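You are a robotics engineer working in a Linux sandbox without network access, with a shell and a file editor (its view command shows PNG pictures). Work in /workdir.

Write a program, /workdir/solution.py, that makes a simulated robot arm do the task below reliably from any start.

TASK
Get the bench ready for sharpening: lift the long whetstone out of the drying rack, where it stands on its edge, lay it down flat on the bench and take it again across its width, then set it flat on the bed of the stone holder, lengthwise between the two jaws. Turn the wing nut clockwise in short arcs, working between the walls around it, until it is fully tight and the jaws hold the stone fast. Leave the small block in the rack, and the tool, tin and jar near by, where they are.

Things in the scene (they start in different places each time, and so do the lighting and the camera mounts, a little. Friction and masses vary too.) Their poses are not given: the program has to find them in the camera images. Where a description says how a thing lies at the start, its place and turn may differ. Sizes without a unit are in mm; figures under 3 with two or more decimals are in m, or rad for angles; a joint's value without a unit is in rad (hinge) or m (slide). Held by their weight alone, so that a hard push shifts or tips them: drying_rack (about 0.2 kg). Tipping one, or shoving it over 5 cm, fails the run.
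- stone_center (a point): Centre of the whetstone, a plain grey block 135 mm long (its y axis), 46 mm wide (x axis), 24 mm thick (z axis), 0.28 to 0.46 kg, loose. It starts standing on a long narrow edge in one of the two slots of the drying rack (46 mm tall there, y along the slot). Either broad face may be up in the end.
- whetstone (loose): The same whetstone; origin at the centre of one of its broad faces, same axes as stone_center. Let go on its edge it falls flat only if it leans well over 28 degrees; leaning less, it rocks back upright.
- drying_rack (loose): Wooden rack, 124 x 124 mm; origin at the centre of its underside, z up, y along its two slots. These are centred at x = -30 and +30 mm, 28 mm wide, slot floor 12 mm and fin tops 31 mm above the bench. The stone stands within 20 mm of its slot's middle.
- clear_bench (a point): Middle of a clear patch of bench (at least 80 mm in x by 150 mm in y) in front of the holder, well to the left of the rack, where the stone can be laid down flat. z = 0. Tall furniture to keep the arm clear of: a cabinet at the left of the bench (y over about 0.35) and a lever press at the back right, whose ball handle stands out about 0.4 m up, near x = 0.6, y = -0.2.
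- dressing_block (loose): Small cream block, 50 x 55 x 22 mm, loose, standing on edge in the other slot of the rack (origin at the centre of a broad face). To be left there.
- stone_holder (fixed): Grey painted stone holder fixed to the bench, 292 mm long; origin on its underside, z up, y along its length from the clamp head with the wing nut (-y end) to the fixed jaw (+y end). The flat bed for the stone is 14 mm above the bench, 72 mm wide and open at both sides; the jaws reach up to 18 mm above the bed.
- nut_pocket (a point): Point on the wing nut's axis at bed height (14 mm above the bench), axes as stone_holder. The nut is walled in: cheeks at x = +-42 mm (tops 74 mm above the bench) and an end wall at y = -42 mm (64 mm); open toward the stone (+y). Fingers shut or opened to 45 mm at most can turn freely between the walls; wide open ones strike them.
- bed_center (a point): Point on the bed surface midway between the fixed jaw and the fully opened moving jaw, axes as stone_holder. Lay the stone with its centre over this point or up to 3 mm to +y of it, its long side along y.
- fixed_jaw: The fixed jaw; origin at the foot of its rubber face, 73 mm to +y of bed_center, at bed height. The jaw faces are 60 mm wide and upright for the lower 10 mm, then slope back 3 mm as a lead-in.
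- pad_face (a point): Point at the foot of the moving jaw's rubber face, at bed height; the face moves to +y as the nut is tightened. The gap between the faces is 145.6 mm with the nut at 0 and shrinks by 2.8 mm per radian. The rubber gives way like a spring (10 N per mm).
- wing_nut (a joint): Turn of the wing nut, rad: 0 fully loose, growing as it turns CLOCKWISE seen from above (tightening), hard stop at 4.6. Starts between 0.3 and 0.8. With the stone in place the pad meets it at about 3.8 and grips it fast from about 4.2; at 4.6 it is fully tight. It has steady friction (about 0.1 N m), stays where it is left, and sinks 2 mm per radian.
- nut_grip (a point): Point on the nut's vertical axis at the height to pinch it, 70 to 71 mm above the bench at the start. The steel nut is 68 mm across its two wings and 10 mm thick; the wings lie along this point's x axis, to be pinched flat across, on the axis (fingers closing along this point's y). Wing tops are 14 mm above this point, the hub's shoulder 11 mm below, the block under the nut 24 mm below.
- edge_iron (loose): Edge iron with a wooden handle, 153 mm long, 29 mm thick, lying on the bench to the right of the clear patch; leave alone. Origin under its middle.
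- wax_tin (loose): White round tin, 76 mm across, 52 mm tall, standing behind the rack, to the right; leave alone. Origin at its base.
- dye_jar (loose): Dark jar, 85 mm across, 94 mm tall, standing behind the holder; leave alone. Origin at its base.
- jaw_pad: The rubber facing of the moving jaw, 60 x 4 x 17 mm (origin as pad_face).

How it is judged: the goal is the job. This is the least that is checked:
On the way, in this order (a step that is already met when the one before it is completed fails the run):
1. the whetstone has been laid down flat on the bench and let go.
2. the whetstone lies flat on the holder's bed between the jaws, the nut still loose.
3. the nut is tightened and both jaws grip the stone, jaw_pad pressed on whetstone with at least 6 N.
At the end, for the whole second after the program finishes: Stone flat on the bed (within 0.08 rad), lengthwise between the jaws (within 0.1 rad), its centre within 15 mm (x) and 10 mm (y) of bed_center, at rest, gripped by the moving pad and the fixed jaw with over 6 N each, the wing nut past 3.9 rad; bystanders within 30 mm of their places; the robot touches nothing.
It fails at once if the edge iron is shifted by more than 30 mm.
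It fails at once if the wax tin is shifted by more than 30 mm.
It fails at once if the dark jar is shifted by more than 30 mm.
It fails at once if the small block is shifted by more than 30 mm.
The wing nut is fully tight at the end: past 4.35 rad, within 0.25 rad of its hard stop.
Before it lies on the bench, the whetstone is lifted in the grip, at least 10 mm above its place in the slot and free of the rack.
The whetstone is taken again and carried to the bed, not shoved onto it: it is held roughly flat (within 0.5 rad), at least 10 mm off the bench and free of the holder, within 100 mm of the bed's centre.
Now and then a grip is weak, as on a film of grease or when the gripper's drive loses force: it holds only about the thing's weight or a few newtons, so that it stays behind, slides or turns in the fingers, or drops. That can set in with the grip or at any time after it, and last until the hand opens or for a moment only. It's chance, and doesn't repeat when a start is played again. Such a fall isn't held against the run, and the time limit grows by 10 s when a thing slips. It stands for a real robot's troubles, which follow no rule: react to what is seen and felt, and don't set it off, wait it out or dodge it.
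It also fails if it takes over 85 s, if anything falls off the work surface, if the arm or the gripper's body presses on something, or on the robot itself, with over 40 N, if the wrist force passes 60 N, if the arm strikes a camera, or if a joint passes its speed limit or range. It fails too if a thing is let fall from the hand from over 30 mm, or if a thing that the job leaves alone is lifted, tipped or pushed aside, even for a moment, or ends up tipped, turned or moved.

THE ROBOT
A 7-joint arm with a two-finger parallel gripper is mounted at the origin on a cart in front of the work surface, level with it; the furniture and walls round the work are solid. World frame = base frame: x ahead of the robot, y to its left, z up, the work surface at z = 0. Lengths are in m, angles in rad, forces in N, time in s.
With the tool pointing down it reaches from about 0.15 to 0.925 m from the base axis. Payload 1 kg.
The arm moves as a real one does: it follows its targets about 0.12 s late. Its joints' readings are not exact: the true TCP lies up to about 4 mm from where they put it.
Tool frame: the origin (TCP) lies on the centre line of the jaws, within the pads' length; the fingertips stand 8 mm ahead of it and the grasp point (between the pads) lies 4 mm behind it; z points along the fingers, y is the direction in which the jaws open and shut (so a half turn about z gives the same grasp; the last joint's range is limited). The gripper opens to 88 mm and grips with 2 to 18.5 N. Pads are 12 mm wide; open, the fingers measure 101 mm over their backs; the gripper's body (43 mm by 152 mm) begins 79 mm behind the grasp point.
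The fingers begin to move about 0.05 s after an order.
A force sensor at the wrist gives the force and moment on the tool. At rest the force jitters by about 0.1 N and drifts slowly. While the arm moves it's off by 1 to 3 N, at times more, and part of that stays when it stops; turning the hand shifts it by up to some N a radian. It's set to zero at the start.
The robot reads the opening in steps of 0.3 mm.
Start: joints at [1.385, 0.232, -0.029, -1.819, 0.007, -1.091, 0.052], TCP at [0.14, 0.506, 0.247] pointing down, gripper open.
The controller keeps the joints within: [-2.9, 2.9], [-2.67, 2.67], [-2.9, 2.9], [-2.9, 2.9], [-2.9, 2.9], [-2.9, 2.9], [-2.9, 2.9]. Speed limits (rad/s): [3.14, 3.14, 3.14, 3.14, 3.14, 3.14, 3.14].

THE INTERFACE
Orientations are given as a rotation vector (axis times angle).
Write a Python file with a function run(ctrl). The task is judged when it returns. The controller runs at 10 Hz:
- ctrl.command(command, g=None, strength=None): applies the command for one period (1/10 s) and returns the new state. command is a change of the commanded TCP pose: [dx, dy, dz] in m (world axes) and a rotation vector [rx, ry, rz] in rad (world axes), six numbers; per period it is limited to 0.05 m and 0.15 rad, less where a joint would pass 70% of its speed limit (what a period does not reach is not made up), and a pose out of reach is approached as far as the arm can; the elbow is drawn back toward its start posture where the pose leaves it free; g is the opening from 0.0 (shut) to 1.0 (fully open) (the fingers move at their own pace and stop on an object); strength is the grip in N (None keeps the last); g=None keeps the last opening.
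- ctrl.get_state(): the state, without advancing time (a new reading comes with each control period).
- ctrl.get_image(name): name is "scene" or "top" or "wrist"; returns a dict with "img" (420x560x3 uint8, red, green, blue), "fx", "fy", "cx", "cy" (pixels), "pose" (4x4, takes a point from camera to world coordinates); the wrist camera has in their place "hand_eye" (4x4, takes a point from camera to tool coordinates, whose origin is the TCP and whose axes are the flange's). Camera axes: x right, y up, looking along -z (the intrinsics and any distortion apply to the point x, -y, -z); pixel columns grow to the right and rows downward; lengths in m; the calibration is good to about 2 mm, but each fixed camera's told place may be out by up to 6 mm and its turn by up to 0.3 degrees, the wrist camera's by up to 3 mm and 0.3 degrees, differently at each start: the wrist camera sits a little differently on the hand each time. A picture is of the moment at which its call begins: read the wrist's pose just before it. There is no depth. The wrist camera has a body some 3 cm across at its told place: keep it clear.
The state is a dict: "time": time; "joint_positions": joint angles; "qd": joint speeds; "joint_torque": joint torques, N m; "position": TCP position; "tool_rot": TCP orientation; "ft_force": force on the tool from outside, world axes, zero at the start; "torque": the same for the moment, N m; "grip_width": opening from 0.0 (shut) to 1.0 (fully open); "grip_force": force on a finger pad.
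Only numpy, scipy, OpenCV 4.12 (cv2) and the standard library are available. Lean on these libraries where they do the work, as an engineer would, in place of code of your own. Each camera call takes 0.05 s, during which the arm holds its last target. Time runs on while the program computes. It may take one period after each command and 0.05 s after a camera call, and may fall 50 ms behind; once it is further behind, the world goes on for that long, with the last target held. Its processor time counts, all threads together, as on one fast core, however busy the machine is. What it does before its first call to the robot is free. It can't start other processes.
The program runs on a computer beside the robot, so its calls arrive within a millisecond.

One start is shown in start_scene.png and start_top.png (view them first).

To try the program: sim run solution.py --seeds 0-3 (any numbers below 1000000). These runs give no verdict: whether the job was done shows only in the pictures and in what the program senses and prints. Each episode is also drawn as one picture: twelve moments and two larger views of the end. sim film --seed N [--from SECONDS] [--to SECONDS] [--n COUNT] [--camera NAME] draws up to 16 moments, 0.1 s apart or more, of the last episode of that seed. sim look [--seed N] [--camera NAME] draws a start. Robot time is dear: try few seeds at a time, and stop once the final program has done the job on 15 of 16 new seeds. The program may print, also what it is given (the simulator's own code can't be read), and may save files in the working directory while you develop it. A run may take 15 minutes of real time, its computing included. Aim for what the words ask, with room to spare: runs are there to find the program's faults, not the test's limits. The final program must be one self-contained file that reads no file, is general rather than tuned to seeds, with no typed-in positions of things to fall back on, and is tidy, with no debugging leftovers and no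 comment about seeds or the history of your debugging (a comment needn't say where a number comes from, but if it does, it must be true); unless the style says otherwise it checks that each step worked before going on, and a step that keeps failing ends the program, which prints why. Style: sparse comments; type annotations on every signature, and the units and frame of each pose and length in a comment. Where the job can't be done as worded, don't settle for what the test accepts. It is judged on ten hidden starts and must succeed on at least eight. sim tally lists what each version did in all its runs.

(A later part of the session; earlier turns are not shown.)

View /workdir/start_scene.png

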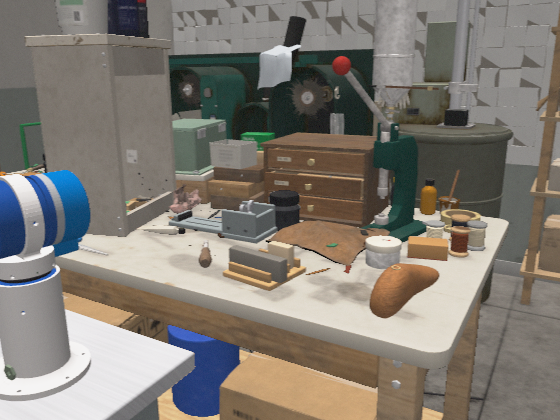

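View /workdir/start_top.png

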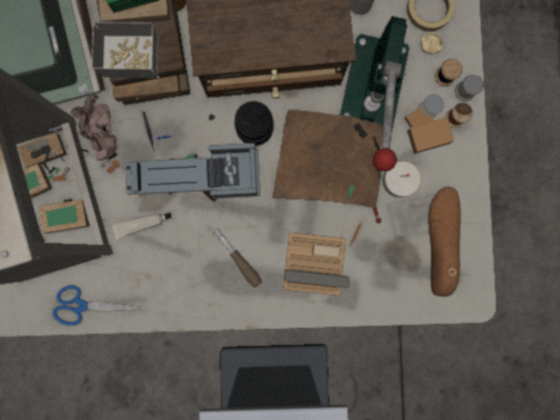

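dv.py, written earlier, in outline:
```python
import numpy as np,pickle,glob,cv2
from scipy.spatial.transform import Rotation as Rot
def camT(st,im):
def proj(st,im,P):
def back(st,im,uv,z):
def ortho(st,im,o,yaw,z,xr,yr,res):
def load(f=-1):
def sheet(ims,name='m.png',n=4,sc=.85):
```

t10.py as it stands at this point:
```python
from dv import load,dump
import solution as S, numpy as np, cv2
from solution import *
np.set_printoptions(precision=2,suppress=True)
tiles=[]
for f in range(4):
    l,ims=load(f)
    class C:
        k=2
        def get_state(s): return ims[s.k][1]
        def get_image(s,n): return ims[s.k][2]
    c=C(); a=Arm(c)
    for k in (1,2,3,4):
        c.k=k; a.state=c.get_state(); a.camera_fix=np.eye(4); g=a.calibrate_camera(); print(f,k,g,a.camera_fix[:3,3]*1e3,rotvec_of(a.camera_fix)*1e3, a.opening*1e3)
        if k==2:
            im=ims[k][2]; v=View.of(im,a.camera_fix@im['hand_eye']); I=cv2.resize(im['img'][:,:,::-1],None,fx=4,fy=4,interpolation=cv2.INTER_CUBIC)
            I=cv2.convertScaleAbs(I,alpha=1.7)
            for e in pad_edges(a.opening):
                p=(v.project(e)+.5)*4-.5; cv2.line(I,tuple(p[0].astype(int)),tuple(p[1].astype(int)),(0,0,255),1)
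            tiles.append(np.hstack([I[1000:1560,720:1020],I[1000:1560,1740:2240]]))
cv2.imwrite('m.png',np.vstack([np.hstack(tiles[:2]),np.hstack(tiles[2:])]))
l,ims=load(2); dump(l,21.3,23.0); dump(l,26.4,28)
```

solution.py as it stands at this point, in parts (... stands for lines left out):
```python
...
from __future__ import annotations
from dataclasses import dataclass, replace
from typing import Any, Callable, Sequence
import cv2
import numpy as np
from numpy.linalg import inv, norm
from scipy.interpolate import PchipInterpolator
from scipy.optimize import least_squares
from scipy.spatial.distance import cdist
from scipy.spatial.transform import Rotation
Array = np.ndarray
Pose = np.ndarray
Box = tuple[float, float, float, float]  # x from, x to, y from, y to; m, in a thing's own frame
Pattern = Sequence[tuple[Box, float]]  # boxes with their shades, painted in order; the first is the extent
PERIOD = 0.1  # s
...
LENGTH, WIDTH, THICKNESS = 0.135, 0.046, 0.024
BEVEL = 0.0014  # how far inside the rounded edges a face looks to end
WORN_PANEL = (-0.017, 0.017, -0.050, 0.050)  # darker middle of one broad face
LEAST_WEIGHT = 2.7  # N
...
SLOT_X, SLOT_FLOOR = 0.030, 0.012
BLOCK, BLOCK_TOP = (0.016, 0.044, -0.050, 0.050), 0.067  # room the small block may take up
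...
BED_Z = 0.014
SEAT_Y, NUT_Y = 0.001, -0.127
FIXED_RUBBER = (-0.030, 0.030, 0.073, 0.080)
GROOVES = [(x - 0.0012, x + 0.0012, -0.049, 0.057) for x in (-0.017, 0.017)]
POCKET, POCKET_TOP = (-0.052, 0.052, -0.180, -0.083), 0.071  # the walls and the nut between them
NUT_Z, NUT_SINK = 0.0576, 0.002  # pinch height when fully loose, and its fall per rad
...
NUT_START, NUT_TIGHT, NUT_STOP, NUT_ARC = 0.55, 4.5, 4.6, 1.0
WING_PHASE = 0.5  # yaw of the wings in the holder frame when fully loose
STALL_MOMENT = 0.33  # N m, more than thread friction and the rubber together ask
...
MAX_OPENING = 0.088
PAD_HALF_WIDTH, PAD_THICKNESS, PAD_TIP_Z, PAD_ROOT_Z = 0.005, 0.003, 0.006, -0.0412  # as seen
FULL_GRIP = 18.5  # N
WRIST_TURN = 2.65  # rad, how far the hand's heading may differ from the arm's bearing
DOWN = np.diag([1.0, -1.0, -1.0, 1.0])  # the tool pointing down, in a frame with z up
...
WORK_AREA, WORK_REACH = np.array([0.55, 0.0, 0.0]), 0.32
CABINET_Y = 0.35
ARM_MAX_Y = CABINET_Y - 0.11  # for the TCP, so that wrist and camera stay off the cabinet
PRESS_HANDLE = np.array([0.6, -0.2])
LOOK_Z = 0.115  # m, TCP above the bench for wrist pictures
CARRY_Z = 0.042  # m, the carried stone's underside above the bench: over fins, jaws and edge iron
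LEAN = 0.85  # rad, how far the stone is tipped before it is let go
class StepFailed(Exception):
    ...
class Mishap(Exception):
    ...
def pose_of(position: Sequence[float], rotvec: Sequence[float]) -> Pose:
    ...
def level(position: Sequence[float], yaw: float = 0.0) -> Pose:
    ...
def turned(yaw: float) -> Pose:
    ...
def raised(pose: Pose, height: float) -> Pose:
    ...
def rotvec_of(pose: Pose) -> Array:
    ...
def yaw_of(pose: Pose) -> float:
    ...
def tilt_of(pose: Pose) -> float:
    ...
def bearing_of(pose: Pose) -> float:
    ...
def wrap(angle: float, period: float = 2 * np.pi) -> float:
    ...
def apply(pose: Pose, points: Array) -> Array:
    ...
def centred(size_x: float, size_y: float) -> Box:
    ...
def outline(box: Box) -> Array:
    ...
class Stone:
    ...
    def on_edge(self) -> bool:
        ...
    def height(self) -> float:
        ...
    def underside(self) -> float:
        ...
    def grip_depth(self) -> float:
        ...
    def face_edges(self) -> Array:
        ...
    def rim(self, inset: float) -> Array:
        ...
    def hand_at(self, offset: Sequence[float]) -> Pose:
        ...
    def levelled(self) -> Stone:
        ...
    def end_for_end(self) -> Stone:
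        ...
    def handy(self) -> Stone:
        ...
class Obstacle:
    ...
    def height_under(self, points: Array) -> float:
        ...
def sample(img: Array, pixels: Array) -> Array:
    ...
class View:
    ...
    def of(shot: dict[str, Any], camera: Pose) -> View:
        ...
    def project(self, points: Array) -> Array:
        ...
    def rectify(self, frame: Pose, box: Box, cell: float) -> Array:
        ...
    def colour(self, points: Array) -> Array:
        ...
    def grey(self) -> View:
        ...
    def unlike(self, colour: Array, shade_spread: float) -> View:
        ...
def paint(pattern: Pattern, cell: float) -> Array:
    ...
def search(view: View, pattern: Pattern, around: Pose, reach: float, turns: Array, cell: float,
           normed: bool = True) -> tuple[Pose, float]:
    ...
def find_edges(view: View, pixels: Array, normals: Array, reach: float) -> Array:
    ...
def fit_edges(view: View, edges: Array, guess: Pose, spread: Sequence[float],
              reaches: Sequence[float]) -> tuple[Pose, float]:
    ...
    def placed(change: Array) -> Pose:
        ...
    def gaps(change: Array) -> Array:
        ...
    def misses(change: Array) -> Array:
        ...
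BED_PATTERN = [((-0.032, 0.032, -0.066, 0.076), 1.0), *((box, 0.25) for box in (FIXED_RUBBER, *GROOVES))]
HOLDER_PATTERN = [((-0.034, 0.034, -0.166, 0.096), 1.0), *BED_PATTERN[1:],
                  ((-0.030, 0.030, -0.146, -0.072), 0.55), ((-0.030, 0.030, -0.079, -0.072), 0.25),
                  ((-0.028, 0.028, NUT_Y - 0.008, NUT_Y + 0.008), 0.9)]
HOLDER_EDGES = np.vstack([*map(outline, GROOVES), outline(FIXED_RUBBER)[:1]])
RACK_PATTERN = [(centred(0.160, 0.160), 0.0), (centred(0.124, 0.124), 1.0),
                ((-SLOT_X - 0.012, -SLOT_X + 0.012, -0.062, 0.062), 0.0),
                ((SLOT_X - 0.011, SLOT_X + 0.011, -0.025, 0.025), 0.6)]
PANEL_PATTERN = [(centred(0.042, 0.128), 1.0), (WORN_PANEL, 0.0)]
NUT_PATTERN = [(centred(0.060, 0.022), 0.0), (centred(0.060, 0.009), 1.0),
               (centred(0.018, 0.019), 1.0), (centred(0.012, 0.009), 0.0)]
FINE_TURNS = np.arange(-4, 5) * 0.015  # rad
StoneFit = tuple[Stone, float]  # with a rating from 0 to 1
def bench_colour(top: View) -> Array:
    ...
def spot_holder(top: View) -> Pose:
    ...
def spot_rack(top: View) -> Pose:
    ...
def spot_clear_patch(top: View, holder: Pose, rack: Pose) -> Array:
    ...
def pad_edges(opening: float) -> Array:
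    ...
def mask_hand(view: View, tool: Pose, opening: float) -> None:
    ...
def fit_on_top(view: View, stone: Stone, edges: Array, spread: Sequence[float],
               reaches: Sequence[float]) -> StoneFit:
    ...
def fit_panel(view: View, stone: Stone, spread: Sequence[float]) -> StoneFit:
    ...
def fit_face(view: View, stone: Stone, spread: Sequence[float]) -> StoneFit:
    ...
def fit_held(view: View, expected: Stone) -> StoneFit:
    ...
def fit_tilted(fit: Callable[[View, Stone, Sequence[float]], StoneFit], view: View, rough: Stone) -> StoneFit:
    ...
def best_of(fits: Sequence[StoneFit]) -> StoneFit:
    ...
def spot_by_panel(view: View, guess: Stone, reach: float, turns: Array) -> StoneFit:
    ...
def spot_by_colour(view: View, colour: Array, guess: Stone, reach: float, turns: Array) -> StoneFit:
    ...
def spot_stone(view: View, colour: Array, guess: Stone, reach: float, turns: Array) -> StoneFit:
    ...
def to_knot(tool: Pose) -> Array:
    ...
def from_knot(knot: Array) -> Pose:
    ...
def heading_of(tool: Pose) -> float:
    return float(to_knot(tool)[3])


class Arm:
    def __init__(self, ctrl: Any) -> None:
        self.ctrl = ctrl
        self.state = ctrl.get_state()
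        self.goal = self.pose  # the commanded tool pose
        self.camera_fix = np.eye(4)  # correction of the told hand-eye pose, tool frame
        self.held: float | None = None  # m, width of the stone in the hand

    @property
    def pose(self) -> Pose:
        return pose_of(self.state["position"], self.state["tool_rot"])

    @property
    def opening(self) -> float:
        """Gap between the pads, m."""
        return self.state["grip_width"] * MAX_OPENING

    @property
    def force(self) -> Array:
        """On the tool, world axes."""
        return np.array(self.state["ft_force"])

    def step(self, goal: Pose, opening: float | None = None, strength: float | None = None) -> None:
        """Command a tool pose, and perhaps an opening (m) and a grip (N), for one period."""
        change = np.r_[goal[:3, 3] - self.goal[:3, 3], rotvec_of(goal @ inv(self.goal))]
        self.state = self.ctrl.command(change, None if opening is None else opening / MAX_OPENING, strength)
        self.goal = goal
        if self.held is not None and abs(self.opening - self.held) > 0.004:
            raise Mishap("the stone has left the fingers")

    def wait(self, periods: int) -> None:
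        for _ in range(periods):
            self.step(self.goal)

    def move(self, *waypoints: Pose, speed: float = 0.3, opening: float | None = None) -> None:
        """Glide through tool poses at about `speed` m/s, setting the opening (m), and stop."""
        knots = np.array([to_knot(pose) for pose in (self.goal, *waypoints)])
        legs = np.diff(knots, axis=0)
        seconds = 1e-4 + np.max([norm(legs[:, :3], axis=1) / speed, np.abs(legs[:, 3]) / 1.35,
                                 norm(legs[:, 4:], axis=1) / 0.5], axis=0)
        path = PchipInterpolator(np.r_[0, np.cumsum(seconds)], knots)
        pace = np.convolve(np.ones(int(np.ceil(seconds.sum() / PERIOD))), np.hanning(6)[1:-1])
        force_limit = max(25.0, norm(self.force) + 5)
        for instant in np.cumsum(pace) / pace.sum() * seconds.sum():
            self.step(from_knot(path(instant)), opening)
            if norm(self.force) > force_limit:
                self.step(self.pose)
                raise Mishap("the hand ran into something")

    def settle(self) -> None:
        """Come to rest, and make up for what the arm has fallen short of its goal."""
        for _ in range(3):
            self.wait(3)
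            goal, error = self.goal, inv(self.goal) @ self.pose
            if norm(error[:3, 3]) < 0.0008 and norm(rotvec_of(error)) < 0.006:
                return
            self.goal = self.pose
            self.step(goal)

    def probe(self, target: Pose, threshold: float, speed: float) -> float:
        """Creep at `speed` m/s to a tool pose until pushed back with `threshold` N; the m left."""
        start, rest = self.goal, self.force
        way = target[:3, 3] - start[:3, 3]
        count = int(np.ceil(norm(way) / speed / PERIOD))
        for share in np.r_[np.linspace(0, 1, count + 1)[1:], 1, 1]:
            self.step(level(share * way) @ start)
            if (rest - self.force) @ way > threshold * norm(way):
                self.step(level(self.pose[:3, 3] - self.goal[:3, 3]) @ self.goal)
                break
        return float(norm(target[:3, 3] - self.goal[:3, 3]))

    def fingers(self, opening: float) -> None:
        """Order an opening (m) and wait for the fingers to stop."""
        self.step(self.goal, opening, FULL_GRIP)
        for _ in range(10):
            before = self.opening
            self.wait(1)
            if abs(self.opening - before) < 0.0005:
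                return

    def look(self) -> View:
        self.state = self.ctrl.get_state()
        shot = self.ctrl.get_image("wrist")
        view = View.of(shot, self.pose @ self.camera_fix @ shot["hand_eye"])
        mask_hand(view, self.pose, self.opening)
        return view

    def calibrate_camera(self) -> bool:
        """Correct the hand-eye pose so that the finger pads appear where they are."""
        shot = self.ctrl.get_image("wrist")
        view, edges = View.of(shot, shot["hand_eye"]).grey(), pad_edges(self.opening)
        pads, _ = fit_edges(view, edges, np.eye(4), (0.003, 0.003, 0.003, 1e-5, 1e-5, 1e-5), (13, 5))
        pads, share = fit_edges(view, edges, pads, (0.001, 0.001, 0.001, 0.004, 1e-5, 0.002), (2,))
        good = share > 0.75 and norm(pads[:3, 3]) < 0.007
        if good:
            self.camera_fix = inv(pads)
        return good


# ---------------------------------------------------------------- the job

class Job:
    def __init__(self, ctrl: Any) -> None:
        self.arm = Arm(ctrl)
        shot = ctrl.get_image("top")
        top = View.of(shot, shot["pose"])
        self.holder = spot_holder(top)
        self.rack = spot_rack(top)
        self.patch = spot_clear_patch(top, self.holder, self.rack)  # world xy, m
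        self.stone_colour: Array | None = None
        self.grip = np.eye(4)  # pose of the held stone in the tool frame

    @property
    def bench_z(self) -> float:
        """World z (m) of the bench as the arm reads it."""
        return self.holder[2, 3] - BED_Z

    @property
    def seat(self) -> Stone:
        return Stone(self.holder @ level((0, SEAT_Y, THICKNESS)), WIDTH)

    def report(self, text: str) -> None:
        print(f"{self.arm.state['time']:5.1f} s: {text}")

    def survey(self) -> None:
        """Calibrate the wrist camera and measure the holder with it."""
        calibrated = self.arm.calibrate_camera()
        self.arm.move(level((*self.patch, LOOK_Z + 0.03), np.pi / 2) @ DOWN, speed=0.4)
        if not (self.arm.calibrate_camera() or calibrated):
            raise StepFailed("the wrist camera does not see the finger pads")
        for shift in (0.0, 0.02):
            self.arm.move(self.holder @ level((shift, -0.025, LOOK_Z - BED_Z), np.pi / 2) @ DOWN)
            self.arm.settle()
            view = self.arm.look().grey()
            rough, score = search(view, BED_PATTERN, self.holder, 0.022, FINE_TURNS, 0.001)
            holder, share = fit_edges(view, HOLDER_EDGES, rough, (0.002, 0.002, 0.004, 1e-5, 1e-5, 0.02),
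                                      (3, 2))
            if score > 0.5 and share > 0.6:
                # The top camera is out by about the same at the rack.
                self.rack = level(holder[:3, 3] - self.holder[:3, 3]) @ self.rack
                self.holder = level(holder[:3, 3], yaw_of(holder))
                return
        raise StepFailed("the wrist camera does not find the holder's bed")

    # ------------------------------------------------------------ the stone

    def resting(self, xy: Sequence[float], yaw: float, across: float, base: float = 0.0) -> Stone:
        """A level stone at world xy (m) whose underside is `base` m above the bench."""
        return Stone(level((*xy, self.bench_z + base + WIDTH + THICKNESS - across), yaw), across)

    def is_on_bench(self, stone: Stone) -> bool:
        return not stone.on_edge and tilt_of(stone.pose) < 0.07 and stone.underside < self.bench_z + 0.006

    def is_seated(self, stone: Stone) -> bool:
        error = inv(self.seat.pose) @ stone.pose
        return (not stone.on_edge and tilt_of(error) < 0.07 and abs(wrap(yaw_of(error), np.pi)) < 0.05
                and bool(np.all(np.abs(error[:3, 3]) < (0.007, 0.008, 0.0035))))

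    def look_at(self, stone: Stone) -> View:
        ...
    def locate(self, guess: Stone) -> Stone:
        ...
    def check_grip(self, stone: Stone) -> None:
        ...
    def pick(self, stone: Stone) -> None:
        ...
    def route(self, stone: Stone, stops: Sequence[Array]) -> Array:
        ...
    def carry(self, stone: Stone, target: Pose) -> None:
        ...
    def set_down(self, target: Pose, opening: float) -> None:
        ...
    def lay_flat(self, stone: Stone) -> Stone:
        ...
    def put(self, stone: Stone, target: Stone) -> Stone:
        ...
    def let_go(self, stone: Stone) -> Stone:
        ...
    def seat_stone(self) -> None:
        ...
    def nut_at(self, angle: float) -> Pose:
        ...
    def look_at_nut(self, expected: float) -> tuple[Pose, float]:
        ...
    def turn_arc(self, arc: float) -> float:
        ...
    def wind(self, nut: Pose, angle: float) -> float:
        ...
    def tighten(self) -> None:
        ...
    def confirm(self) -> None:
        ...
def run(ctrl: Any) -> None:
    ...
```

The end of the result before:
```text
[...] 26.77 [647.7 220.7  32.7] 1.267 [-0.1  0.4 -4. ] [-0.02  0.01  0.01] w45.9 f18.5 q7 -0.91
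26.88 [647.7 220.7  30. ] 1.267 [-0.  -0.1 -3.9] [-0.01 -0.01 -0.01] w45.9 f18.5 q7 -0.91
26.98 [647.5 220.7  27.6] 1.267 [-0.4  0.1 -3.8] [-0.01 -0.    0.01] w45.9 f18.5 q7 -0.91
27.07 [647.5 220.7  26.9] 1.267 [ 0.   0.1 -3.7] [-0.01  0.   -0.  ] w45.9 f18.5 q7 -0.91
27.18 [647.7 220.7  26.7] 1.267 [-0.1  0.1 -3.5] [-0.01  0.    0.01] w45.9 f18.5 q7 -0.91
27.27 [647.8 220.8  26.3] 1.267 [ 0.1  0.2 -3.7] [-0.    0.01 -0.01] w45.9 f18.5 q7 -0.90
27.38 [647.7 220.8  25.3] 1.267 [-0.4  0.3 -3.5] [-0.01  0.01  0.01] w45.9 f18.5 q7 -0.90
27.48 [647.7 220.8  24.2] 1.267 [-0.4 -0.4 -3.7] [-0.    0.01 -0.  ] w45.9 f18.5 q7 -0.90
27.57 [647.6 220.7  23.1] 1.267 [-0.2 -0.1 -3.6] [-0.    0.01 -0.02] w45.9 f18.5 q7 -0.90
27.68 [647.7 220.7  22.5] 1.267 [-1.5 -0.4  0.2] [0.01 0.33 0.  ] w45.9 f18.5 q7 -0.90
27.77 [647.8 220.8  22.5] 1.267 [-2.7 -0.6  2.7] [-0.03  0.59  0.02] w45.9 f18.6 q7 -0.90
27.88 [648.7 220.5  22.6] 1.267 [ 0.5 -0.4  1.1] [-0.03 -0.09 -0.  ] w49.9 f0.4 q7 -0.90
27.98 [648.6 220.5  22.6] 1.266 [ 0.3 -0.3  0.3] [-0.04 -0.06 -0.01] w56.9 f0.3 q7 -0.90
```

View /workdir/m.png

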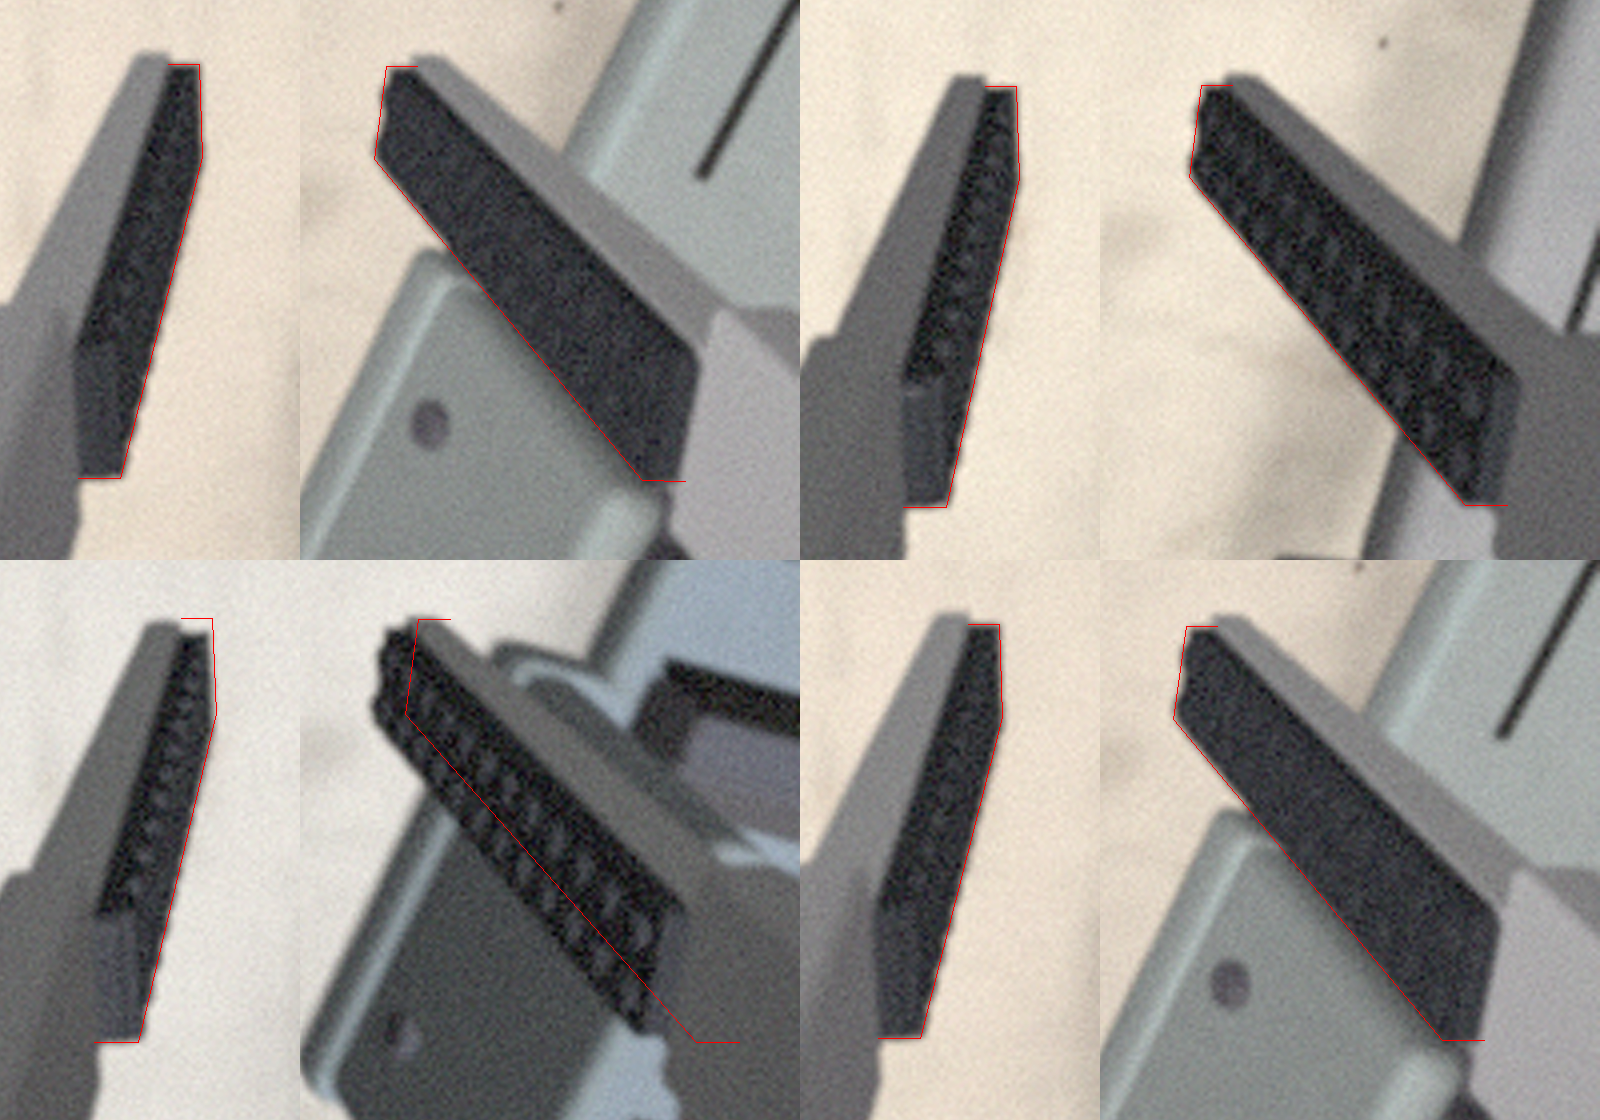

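```bash
cd /workdir && python3 - <<'EOF'
s=open('solution.py').read()
s=s.replace('''        self.held: float | None = None  # m, width of the stone in the hand
''','''        self.lightest = np.uint8(0)  # of the wrist pictures taken for calibration, pixel by pixel
        self.held: float | None = None  # m, width of the stone in the hand
''') if 0 else s
a=s.index("    def calibrate_camera(self)"); b=s.index("# ---------------------------------------------------------------- the job")
s=s[:a]+'''    def snap(self) -> dict[str, Any]:
        return self.ctrl.get_image("wrist")

    def calibrate_camera(self, shots: Sequence[dict[str, Any]]) -> bool:
        """Correct the hand-eye pose so that the finger pads appear where they are.

        The shots, all at one opening, are merged to give the dark pads a light backdrop.
        """
        merged = dict(shots[0], img=np.max([shot["img"] for shot in shots], axis=0))
        view, edges = View.of(merged, merged["hand_eye"]).grey(), pad_edges(self.opening)
        pads, _ = fit_edges(view, edges, np.eye(4), (0.003, 0.003, 0.003, 1e-5, 1e-5, 1e-5), (13, 5))
        pads, share = fit_edges(view, edges, pads, (0.001, 0.001, 0.001, 0.004, 1e-5, 0.002), (2,))
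        self.camera_fix = inv(pads)
        print('calib', share, self.camera_fix[:3,3]*1e3, rotvec_of(self.camera_fix)*1e3)
        return share > 0.85 and norm(pads[:3, 3]) < 0.007


'''+s[b:]
s=s.replace('''        self.state = self.ctrl.get_state()
        shot = self.ctrl.get_image("wrist")
''','''        self.state = self.ctrl.get_state()
        shot = self.snap()
''')
open('solution.py','w').write(s)
EOF
cat > t10.py <<'EOF'
from dv import load,dump
import solution as S, numpy as np, cv2
from solution import *
np.set_printoptions(precision=2,suppress=True)
for f in range(4):
    l,ims=load(f)
    class C:
        def get_state(s): return ims[2][1]
    a=Arm(C())
    print(f)
    for ks in ([1],[2],[3],[1,2],[2,3],[1,2,3]):
        print(ks,end=' '); a.calibrate_camera([ims[k][2] for k in ks])
    # robustness: shifted told pose
    rng=np.random.default_rng(0); res=[]
    import io,contextlib
    with contextlib.redirect_stdout(io.StringIO()):
        a.calibrate_camera([ims[k][2] for k in (1,2,3)]); true=a.camera_fix@ims[1][2]['hand_eye']
        for t in range(60):
            d=rng.uniform(-.003,.003,3); he=true.copy(); he[:3,3]+=d; he=he@pose_of((0,0,0),rng.uniform(-.005,.005,3))
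            ok=a.calibrate_camera([dict(ims[k][2],hand_eye=he) for k in (1,2,3)])
            res.append((ok,norm((a.camera_fix@he-true)[:3,3])*1e3))
    res=np.array(res); print('ok',res[:,0].mean(),np.sort(res[:,1])[-5:],res[res[:,1]>1.5])
EOF
python3 t10.py
```

```text
0
[1] calib 1.0 [-2.62  1.27  0.53] [ 0.15 -0.   -0.62]
[2] calib 1.0 [-2.68  1.36  0.48] [-0.34 -0.   -0.3 ]
[3] calib 0.8636363636363636 [-2.71  1.36  0.56] [-0.24  0.   -0.64]
[1, 2] calib 1.0 [-2.65  1.28  0.57] [ 0.04 -0.   -0.61]
[2, 3] calib 1.0 [-2.58  1.38  0.39] [ 0.2  -0.   -0.36]
[1, 2, 3] calib 1.0 [-2.68  1.31  0.6 ] [ 0.1  -0.   -0.68]
ok 1.0 [1.02 1.02 1.03 1.04 1.04] []
1
[1] calib 0.6060606060606061 [-3.92  2.45  5.2 ] [-0.08  0.    0.17]
[2] calib 0.9848484848484849 [-0.69 -0.3   0.81] [-3.53  0.    1.16]
[3] calib 0.5757575757575758 [-3.95 -1.02  4.95] [-1.73  0.   -0.04]
[1, 2] calib 0.9848484848484849 [-0.61 -0.33  0.73] [-3.54 -0.    1.29]
[2, 3] calib 1.0 [-0.63 -0.3   0.73] [-3.3  -0.    1.22]
[1, 2, 3] calib 0.9848484848484849 [-0.62 -0.33  0.74] [-3.61 -0.    1.27]
ok 1.0 [0.97 0.98 1.02 1.07 1.07] []
2
[1] calib 0.9696969696969697 [-1.26  0.5  -1.42] [-4.55 -0.    1.42]
[2] calib 0.7575757575757576 [-4.67 -0.38  3.27] [-1.98  0.    0.3 ]
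[3] calib 0.8636363636363636 [-1.27  0.51 -1.24] [-4.12 -0.    1.21]
[1, 2] calib 0.9848484848484849 [-1.21  0.47 -1.36] [-4.46 -0.    1.5 ]
[2, 3] calib 0.9848484848484849 [-1.25  0.53 -1.36] [-4.98 -0.    1.83]
[1, 2, 3] calib 0.9848484848484849 [-1.23  0.49 -1.31] [-4.8 -0.   1.5]
ok 1.0 [0.96 0.97 1.   1.   1.04] []
3
[1] calib 1.0 [-2.64  1.26  0.55] [ 0.19 -0.   -0.66]
[2] calib 0.9848484848484849 [-2.67  1.36  0.46] [-0.57  0.   -0.48]
[3] calib 0.8181818181818182 [-2.69  1.35  0.51] [-0.55  0.   -0.52]
[1, 2] calib 1.0 [-2.64  1.29  0.55] [ 0.17 -0.   -0.63]
[2, 3] calib 0.9696969696969697 [-2.58  1.38  0.32] [-0.33 -0.   -0.27]
[1, 2, 3] calib 1.0 [-2.66  1.31  0.57] [ 0.13 -0.   -0.69]
ok 1.0 [1.   1.01 1.02 1.04 1.04] []
```

```bash
cd /workdir && python3 - <<'EOF'
s=open('solution.py').read()
s=s.replace("        print('calib', share, self.camera_fix[:3,3]*1e3, rotvec_of(self.camera_fix)*1e3)\n","")
a=s.index("    def survey(self)"); b=s.index("    # ------------------------------------------------------------ the stone")
s=s[:a]+'''    def survey(self) -> None:
        """Calibrate the wrist camera and measure the holder with it."""
        arm = self.arm
        shots = [arm.snap()]
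        arm.move(level((*self.patch, LOOK_Z + 0.03), np.pi / 2) @ DOWN, speed=0.4)
        shots.append(arm.snap())
        for shift in (0.0, 0.02, -0.02):
            arm.move(self.holder @ level((shift, -0.025, LOOK_Z - BED_Z), np.pi / 2) @ DOWN)
            arm.settle()
            shots.append(arm.snap())
            if not arm.calibrate_camera(shots):
                continue
            view = arm.look().grey()
            rough, score = search(view, BED_PATTERN, self.holder, 0.022, FINE_TURNS, 0.001)
            holder, share = fit_edges(view, HOLDER_EDGES, rough, (0.002, 0.002, 0.004, 1e-5, 1e-5, 0.02),
                                      (3, 2))
            if score > 0.5 and share > 0.6:
                # The top camera is out by about the same at the rack.
                self.rack = level(holder[:3, 3] - self.holder[:3, 3]) @ self.rack
                self.holder = level(holder[:3, 3], yaw_of(holder))
                return
        raise StepFailed("the wrist camera does not make out both the finger pads and the holder's bed")

'''+s[b:]
s=s.replace("(0.007, 0.008, 0.0035)","(0.007, 0.010, 0.0035)")
open('solution.py','w').write(s)
EOF
awk 'length>110{print FILENAME": "FNR}' solution.py; sim run solution.py --seeds 300-303 2>&1 | tail -80
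```

```text
seed 300: ran (56.32 s, 0.32 s of it while the program computed)
  peaks (forces smoothed over 0.04 s; joint_speed as a share of its limit): {'wrist_N': 8.76, 'joint_speed': 0.46}
  printed:
     19.1 s: the stone lies flat on the bench
     29.0 s: the stone lies between the jaws
     30.6 s: the nut is at 0.74 rad
     41.7 s: the nut is at 2.89 rad
     53.1 s: the nut is at 4.60 rad
     55.0 s: done: the stone is clamped at x = -0.2 mm, y = 5.4 mm from the bed's centre
seed 301: ran (57.67 s, 0.57 s of it while the program computed)
  peaks (forces smoothed over 0.04 s; joint_speed as a share of its limit): {'wrist_N': 7.47, 'joint_speed': 0.44}
  printed:
     20.4 s: the stone lies flat on the bench
     31.0 s: the stone lies between the jaws
     32.2 s: the nut is at 0.68 rad
     43.4 s: the nut is at 3.24 rad
     54.5 s: the nut is at 4.60 rad
     56.3 s: done: the stone is clamped at x = 0.2 mm, y = 5.6 mm from the bed's centre
seed 302: ran (57.83 s, 0.13 s of it while the program computed)
  peaks (forces smoothed over 0.04 s; joint_speed as a share of its limit): {'wrist_N': 8.15, 'joint_speed': 0.46}
  printed:
     19.9 s: the stone lies flat on the bench
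     29.8 s: the stone lies between the jaws
     32.0 s: the nut is at 0.78 rad
     43.1 s: the nut is at 2.93 rad
     54.5 s: the nut is at 4.60 rad
     56.5 s: done: the stone is clamped at x = 0.2 mm, y = 5.4 mm from the bed's centre
seed 303: ran (57.03 s, 0.42 s of it while the program computed)
  peaks (forces smoothed over 0.04 s; joint_speed as a share of its limit): {'wrist_N': 8.34, 'joint_speed': 0.47}
  printed:
     19.8 s: the stone lies flat on the bench
     29.6 s: the stone lies between the jaws
     31.3 s: the nut is at 0.60 rad
     42.2 s: the nut is at 2.78 rad
     54.6 s: the nut is at 4.60 rad
     55.7 s: done: the stone is clamped at x = -0.0 mm, y = 4.5 mm from the bed's centre
seed 300 drawn, picture: /workdir/pics/film_37_300.png
seed 301 drawn, picture: /workdir/pics/film_37_301.png
seed 302 drawn, picture: /workdir/pics/film_37_302.png
seed 303 drawn, picture: /workdir/pics/film_37_303.png
4 run
```

```bash
cd /workdir && sim run solution.py --seeds 304-307 2>&1 | tail -80
```

View /workdir/pics/film_37_301.png

```text
seed 304: ran (57.33 s, 0.12 s of it while the program computed)
  peaks (forces smoothed over 0.04 s; joint_speed as a share of its limit): {'wrist_N': 6.71, 'joint_speed': 0.47}
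  printed:
     20.2 s: the stone lies flat on the bench
     30.2 s: the stone lies between the jaws
     31.9 s: the nut is at 0.42 rad
     42.9 s: the nut is at 2.98 rad
     54.1 s: the nut is at 4.60 rad
     56.0 s: done: the stone is clamped at x = 0.0 mm, y = 5.4 mm from the bed's centre
seed 305: ran (48.17 s, 0.12 s of it while the program computed)
  peaks (forces smoothed over 0.04 s; joint_speed as a share of its limit): {'wrist_N': 5.83, 'joint_speed': 0.41}
  printed:
     19.9 s: the stone lies flat on the bench
     29.3 s: the stone lies between the jaws
     30.6 s: the nut is at 0.76 rad
     45.8 s: the nut is at 4.60 rad
     46.8 s: done: the stone is clamped at x = -0.0 mm, y = 5.8 mm from the bed's centre
seed 306: ran (57.08 s, 0.17 s of it while the program computed)
  peaks (forces smoothed over 0.04 s; joint_speed as a share of its limit): {'wrist_N': 6.9, 'joint_speed': 0.46}
  printed:
     20.0 s: the stone lies flat on the bench
     29.7 s: the stone lies between the jaws
     31.5 s: the nut is at 0.47 rad
     42.6 s: the nut is at 2.99 rad
     53.9 s: the nut is at 4.60 rad
     55.7 s: done: the stone is clamped at x = -0.0 mm, y = 5.2 mm from the bed's centre
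seed 307: ran (57.45 s, 0.15 s of it while the program computed)
  peaks (forces smoothed over 0.04 s; joint_speed as a share of its limit): {'wrist_N': 10.74, 'joint_speed': 0.46}
  printed:
     20.9 s: the stone lies flat on the bench
     30.2 s: the stone lies between the jaws
     31.9 s: the nut is at 0.61 rad
     42.9 s: the nut is at 2.97 rad
     54.1 s: the nut is at 4.60 rad
     56.1 s: done: the stone is clamped at x = 0.1 mm, y = 5.8 mm from the bed's centre
seed 304 drawn, picture: /workdir/pics/film_41_304.png
seed 305 drawn, picture: /workdir/pics/film_41_305.png
seed 306 drawn, picture: /workdir/pics/film_41_306.png
seed 307 drawn, picture: /workdir/pics/film_41_307.png
4 run
```

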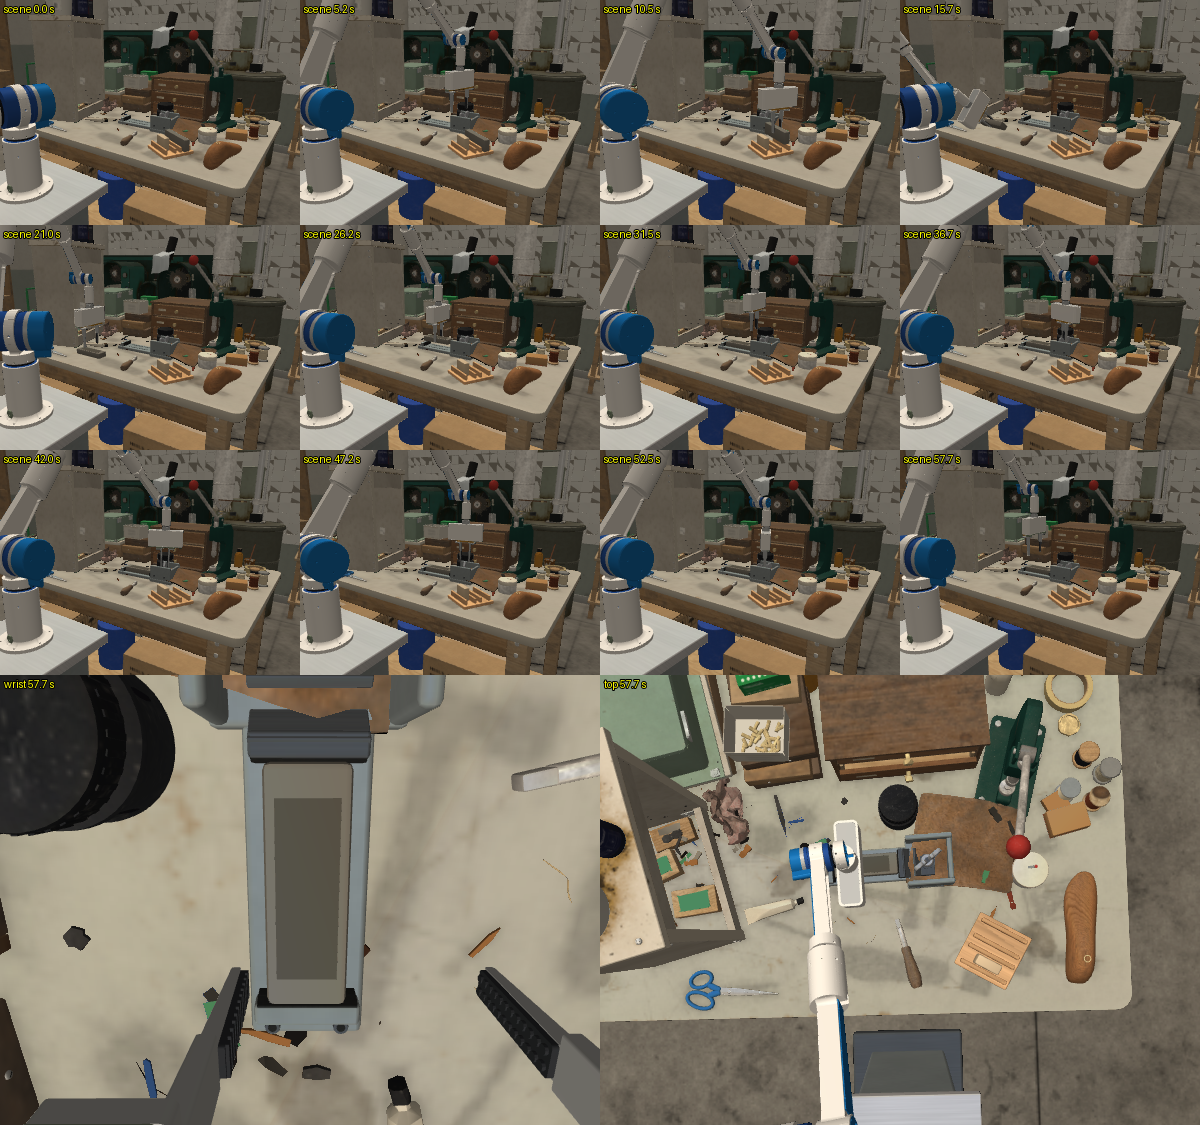

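```bash
cd /workdir && sim run solution.py --seeds 308-311 2>&1 | tail -80
```

```text
seed 308: ran (57.43 s, 0.23 s of it while the program computed)
  peaks (forces smoothed over 0.04 s; joint_speed as a share of its limit): {'wrist_N': 7.57, 'joint_speed': 0.46}
  printed:
     20.2 s: the stone lies flat on the bench
     30.2 s: the stone lies between the jaws
     31.9 s: the nut is at 0.65 rad
     42.9 s: the nut is at 2.97 rad
     54.1 s: the nut is at 4.60 rad
     56.1 s: done: the stone is clamped at x = 0.0 mm, y = 5.0 mm from the bed's centre
seed 309: ran (56.98 s, 0.28 s of it while the program computed)
  peaks (forces smoothed over 0.04 s; joint_speed as a share of its limit): {'wrist_N': 8.84, 'joint_speed': 0.44}
  printed:
     19.6 s: the stone lies flat on the bench
     29.8 s: the stone lies between the jaws
     31.4 s: the nut is at 0.67 rad
     42.5 s: the nut is at 3.05 rad
     53.8 s: the nut is at 4.60 rad
     55.6 s: done: the stone is clamped at x = 0.8 mm, y = 5.9 mm from the bed's centre
seed 310: ran (57.07 s, 0.27 s of it while the program computed)
  peaks (forces smoothed over 0.04 s; joint_speed as a share of its limit): {'wrist_N': 10.65, 'joint_speed': 0.46}
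  printed:
     19.6 s: the stone lies flat on the bench
     29.4 s: the stone lies between the jaws
     31.2 s: the nut is at 0.63 rad
     42.5 s: the nut is at 2.94 rad
     53.8 s: the nut is at 4.60 rad
     55.7 s: done: the stone is clamped at x = 0.1 mm, y = 5.1 mm from the bed's centre
seed 311: ran (57.69 s, 0.29 s of it while the program computed)
  peaks (forces smoothed over 0.04 s; joint_speed as a share of its limit): {'wrist_N': 9.72, 'joint_speed': 0.46}
  printed:
     20.4 s: the stone lies flat on the bench
     30.1 s: the stone lies between the jaws
     31.9 s: the nut is at 0.74 rad
     42.9 s: the nut is at 2.90 rad
     54.4 s: the nut is at 4.60 rad
     56.3 s: done: the stone is clamped at x = 0.0 mm, y = 4.5 mm from the bed's centre
seed 308 drawn, picture: /workdir/pics/film_45_308.png
seed 309 drawn, picture: /workdir/pics/film_45_309.png
seed 310 drawn, picture: /workdir/pics/film_45_310.png
seed 311 drawn, picture: /workdir/pics/film_45_311.png
4 run
```

```bash
cd /workdir && sim run solution.py --seeds 312-315 2>&1 | tail -80; sim tally | tail -4
```

```text
seed 312: ran (58.55 s, 0.55 s of it while the program computed)
  peaks (forces smoothed over 0.04 s; joint_speed as a share of its limit): {'wrist_N': 10.1, 'joint_speed': 0.47}
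  printed:
     20.9 s: the stone lies flat on the bench
     30.7 s: the stone lies between the jaws
     32.4 s: the nut is at 0.34 rad
     42.9 s: the nut is at 2.77 rad
     55.4 s: the nut is at 4.60 rad
     57.2 s: done: the stone is clamped at x = 0.0 mm, y = 5.0 mm from the bed's centre
seed 313: ran (57.86 s, 0.26 s of it while the program computed)
  peaks (forces smoothed over 0.04 s; joint_speed as a share of its limit): {'wrist_N': 8.56, 'joint_speed': 0.45}
  printed:
     20.0 s: the stone lies flat on the bench
     30.6 s: the stone lies between the jaws
     32.3 s: the nut is at 0.76 rad
     43.3 s: the nut is at 2.98 rad
     54.6 s: the nut is at 4.60 rad
     56.5 s: done: the stone is clamped at x = -0.2 mm, y = 5.5 mm from the bed's centre
seed 314: ran (58.34 s, 0.24 s of it while the program computed)
  peaks (forces smoothed over 0.04 s; joint_speed as a share of its limit): {'wrist_N': 7.03, 'joint_speed': 0.47}
  printed:
     19.5 s: the stone lies flat on the bench
     29.4 s: the stone lies between the jaws
     31.1 s: the nut is at 0.46 rad
     42.6 s: the nut is at 2.83 rad
     55.0 s: the nut is at 4.60 rad
     57.0 s: done: the stone is clamped at x = -0.0 mm, y = 4.7 mm from the bed's centre
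seed 315: ran (56.8 s, 0.3 s of it while the program computed)
  peaks (forces smoothed over 0.04 s; joint_speed as a share of its limit): {'wrist_N': 7.79, 'joint_speed': 0.46}
  printed:
     19.6 s: the stone lies flat on the bench
     29.4 s: the stone lies between the jaws
     31.2 s: the nut is at 0.50 rad
     42.4 s: the nut is at 3.06 rad
     53.6 s: the nut is at 4.60 rad
     55.5 s: done: the stone is clamped at x = 0.3 mm, y = 5.4 mm from the bed's centre
seed 312 drawn, picture: /workdir/pics/film_49_312.png
seed 313 drawn, picture: /workdir/pics/film_49_313.png
seed 314 drawn, picture: /workdir/pics/film_49_314.png
seed 315 drawn, picture: /workdir/pics/film_49_315.png
4 run
version 15, solution.py: 8 runs, on seeds 200-207; peak wrist force 14 N, highest fall 4 mm, largest shift of a thing to be left alone 1 mm
version 16, dev.py: 2 runs, on seeds 3,205; peak wrist force 14 N, highest fall 4 mm, largest shift of a thing to be left alone 2 mm
version 17, dev.py: 2 runs, on seeds 200,205; peak wrist force 14 N, highest fall 4 mm, largest shift of a thing to be left alone 1 mm
version 18, solution.py as it stands: 16 runs, on seeds 300-315; peak wrist force 11 N, highest fall 5 mm, largest shift of a thing to be left alone 1 mm
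```

```bash
cd /workdir && python3 - <<'EOF'
import cv2,glob,numpy as np,ast,re
T=[]
for s in range(300,316):
    I=cv2.imread(glob.glob(f'pics/film_*_{s}.png')[0])[675:]
    t=np.hstack([I[:,200:420],I[100:400+25,740:1090].copy() if 0 else cv2.resize(I[90:370,740:1090],(562,I.shape[0]))])
    t=cv2.resize(t,None,fx=.62,fy=.62,interpolation=cv2.INTER_AREA); cv2.putText(t,str(s),(5,22),0,.7,(0,255,255),2); T.append(t)
cv2.imwrite('m.png',np.vstack([np.hstack(T[k:k+4]) for k in range(0,16,4)]))
src=open('solution.py').read(); tree=ast.parse(src)
for n in ast.walk(tree):
    if isinstance(n,ast.FunctionDef):
        if n.returns is None or any(a.annotation is None and a.arg!='self' for a in n.args.args+([n.args.vararg] if n.args.vararg else [])): print('unannotated',n.name)
names=[n.name for n in ast.walk(tree) if isinstance(n,(ast.FunctionDef,ast.ClassDef))]+re.findall(r'\b[A-Z][A-Z_]{3,}\b',src)
print('unused',[n for n in set(names) if len(re.findall(r'\b'+n+r'\b',src))<2])
print(len(src.splitlines()))
EOF
grep -n -i -e seed -e debug -e 'print(' -e 'open(' solution.py
```

View /workdir/m.png

```text
unused ['TM_CCOEFF', 'CC_STAT_AREA', 'run', 'WARP_INVERSE_MAP', 'MORPH_GRADIENT', 'TM_CCOEFF_NORMED']
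933
639:        print(f"{self.arm.state['time']:5.1f} s: {text}")
933:        print(f"gave up: {failure}")
```

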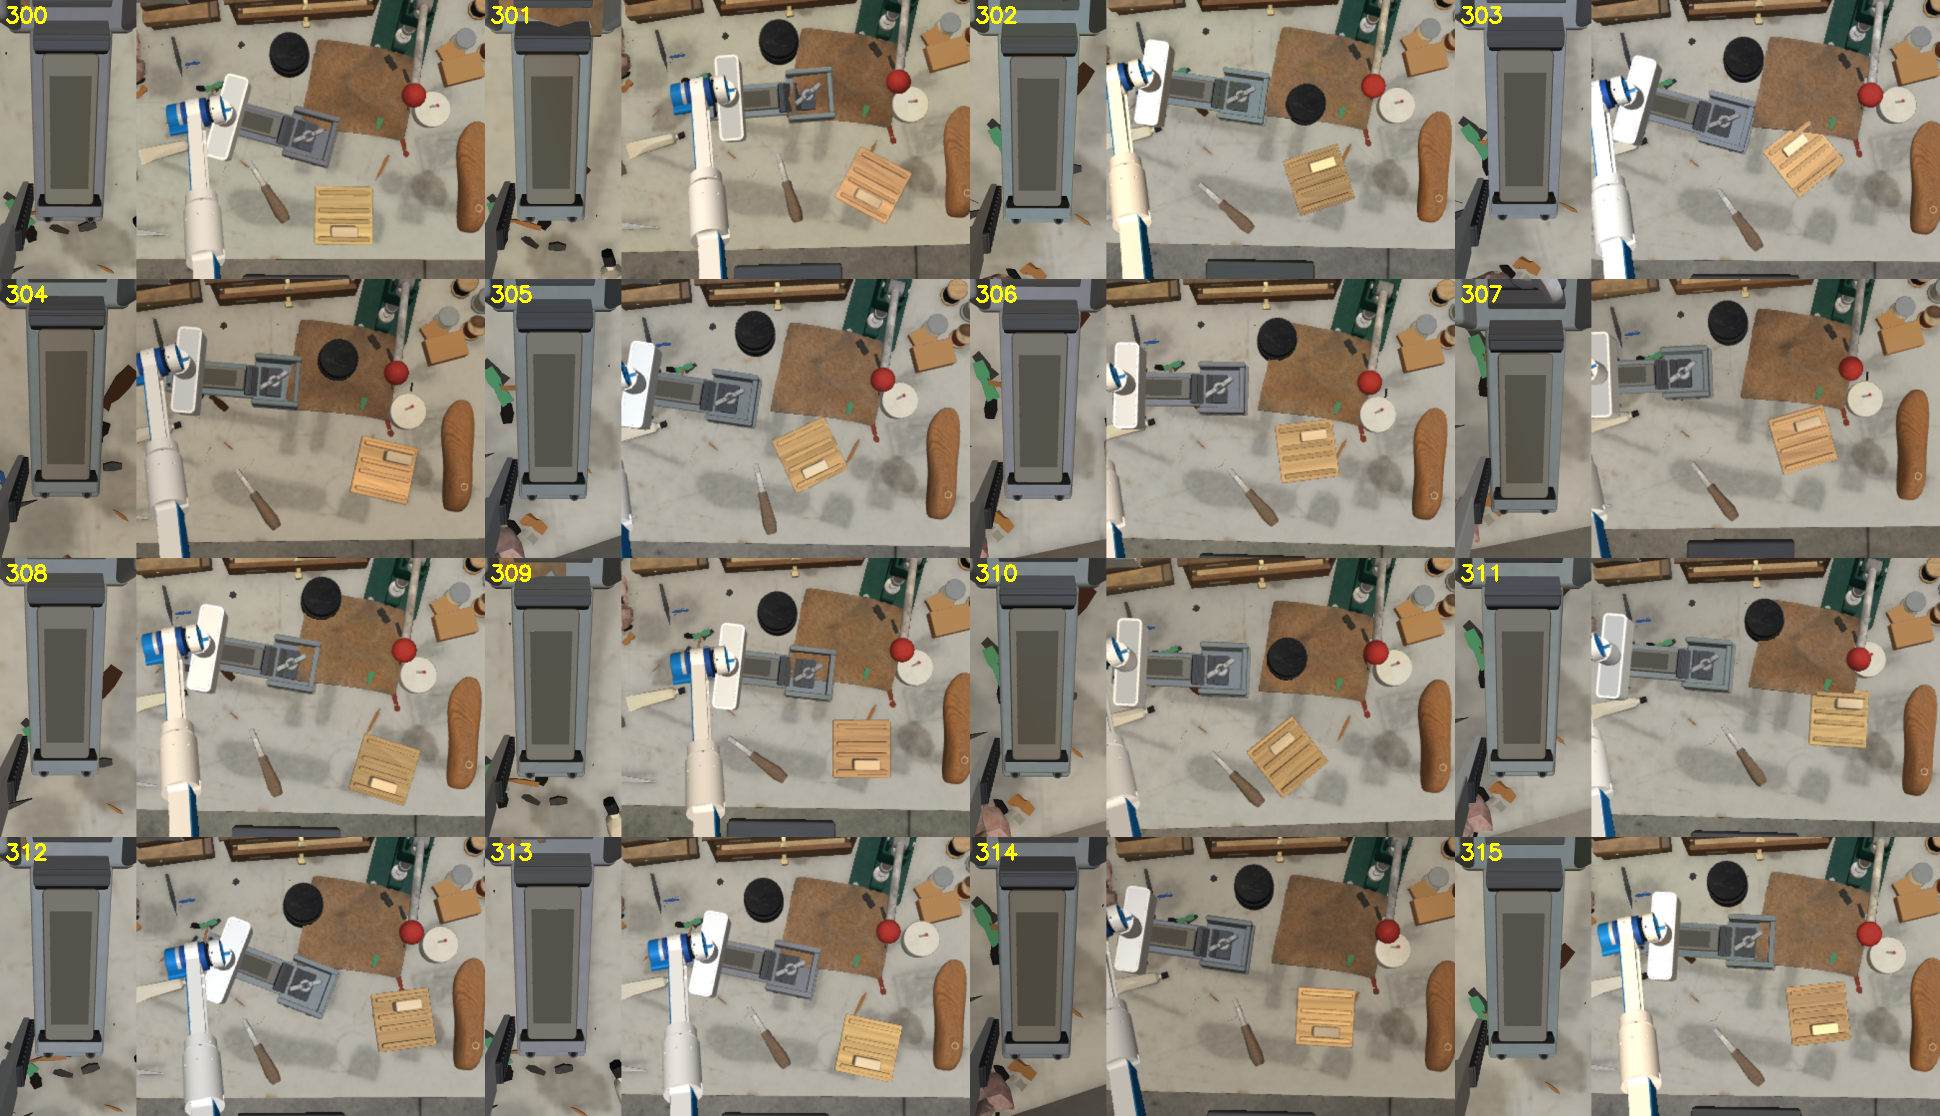

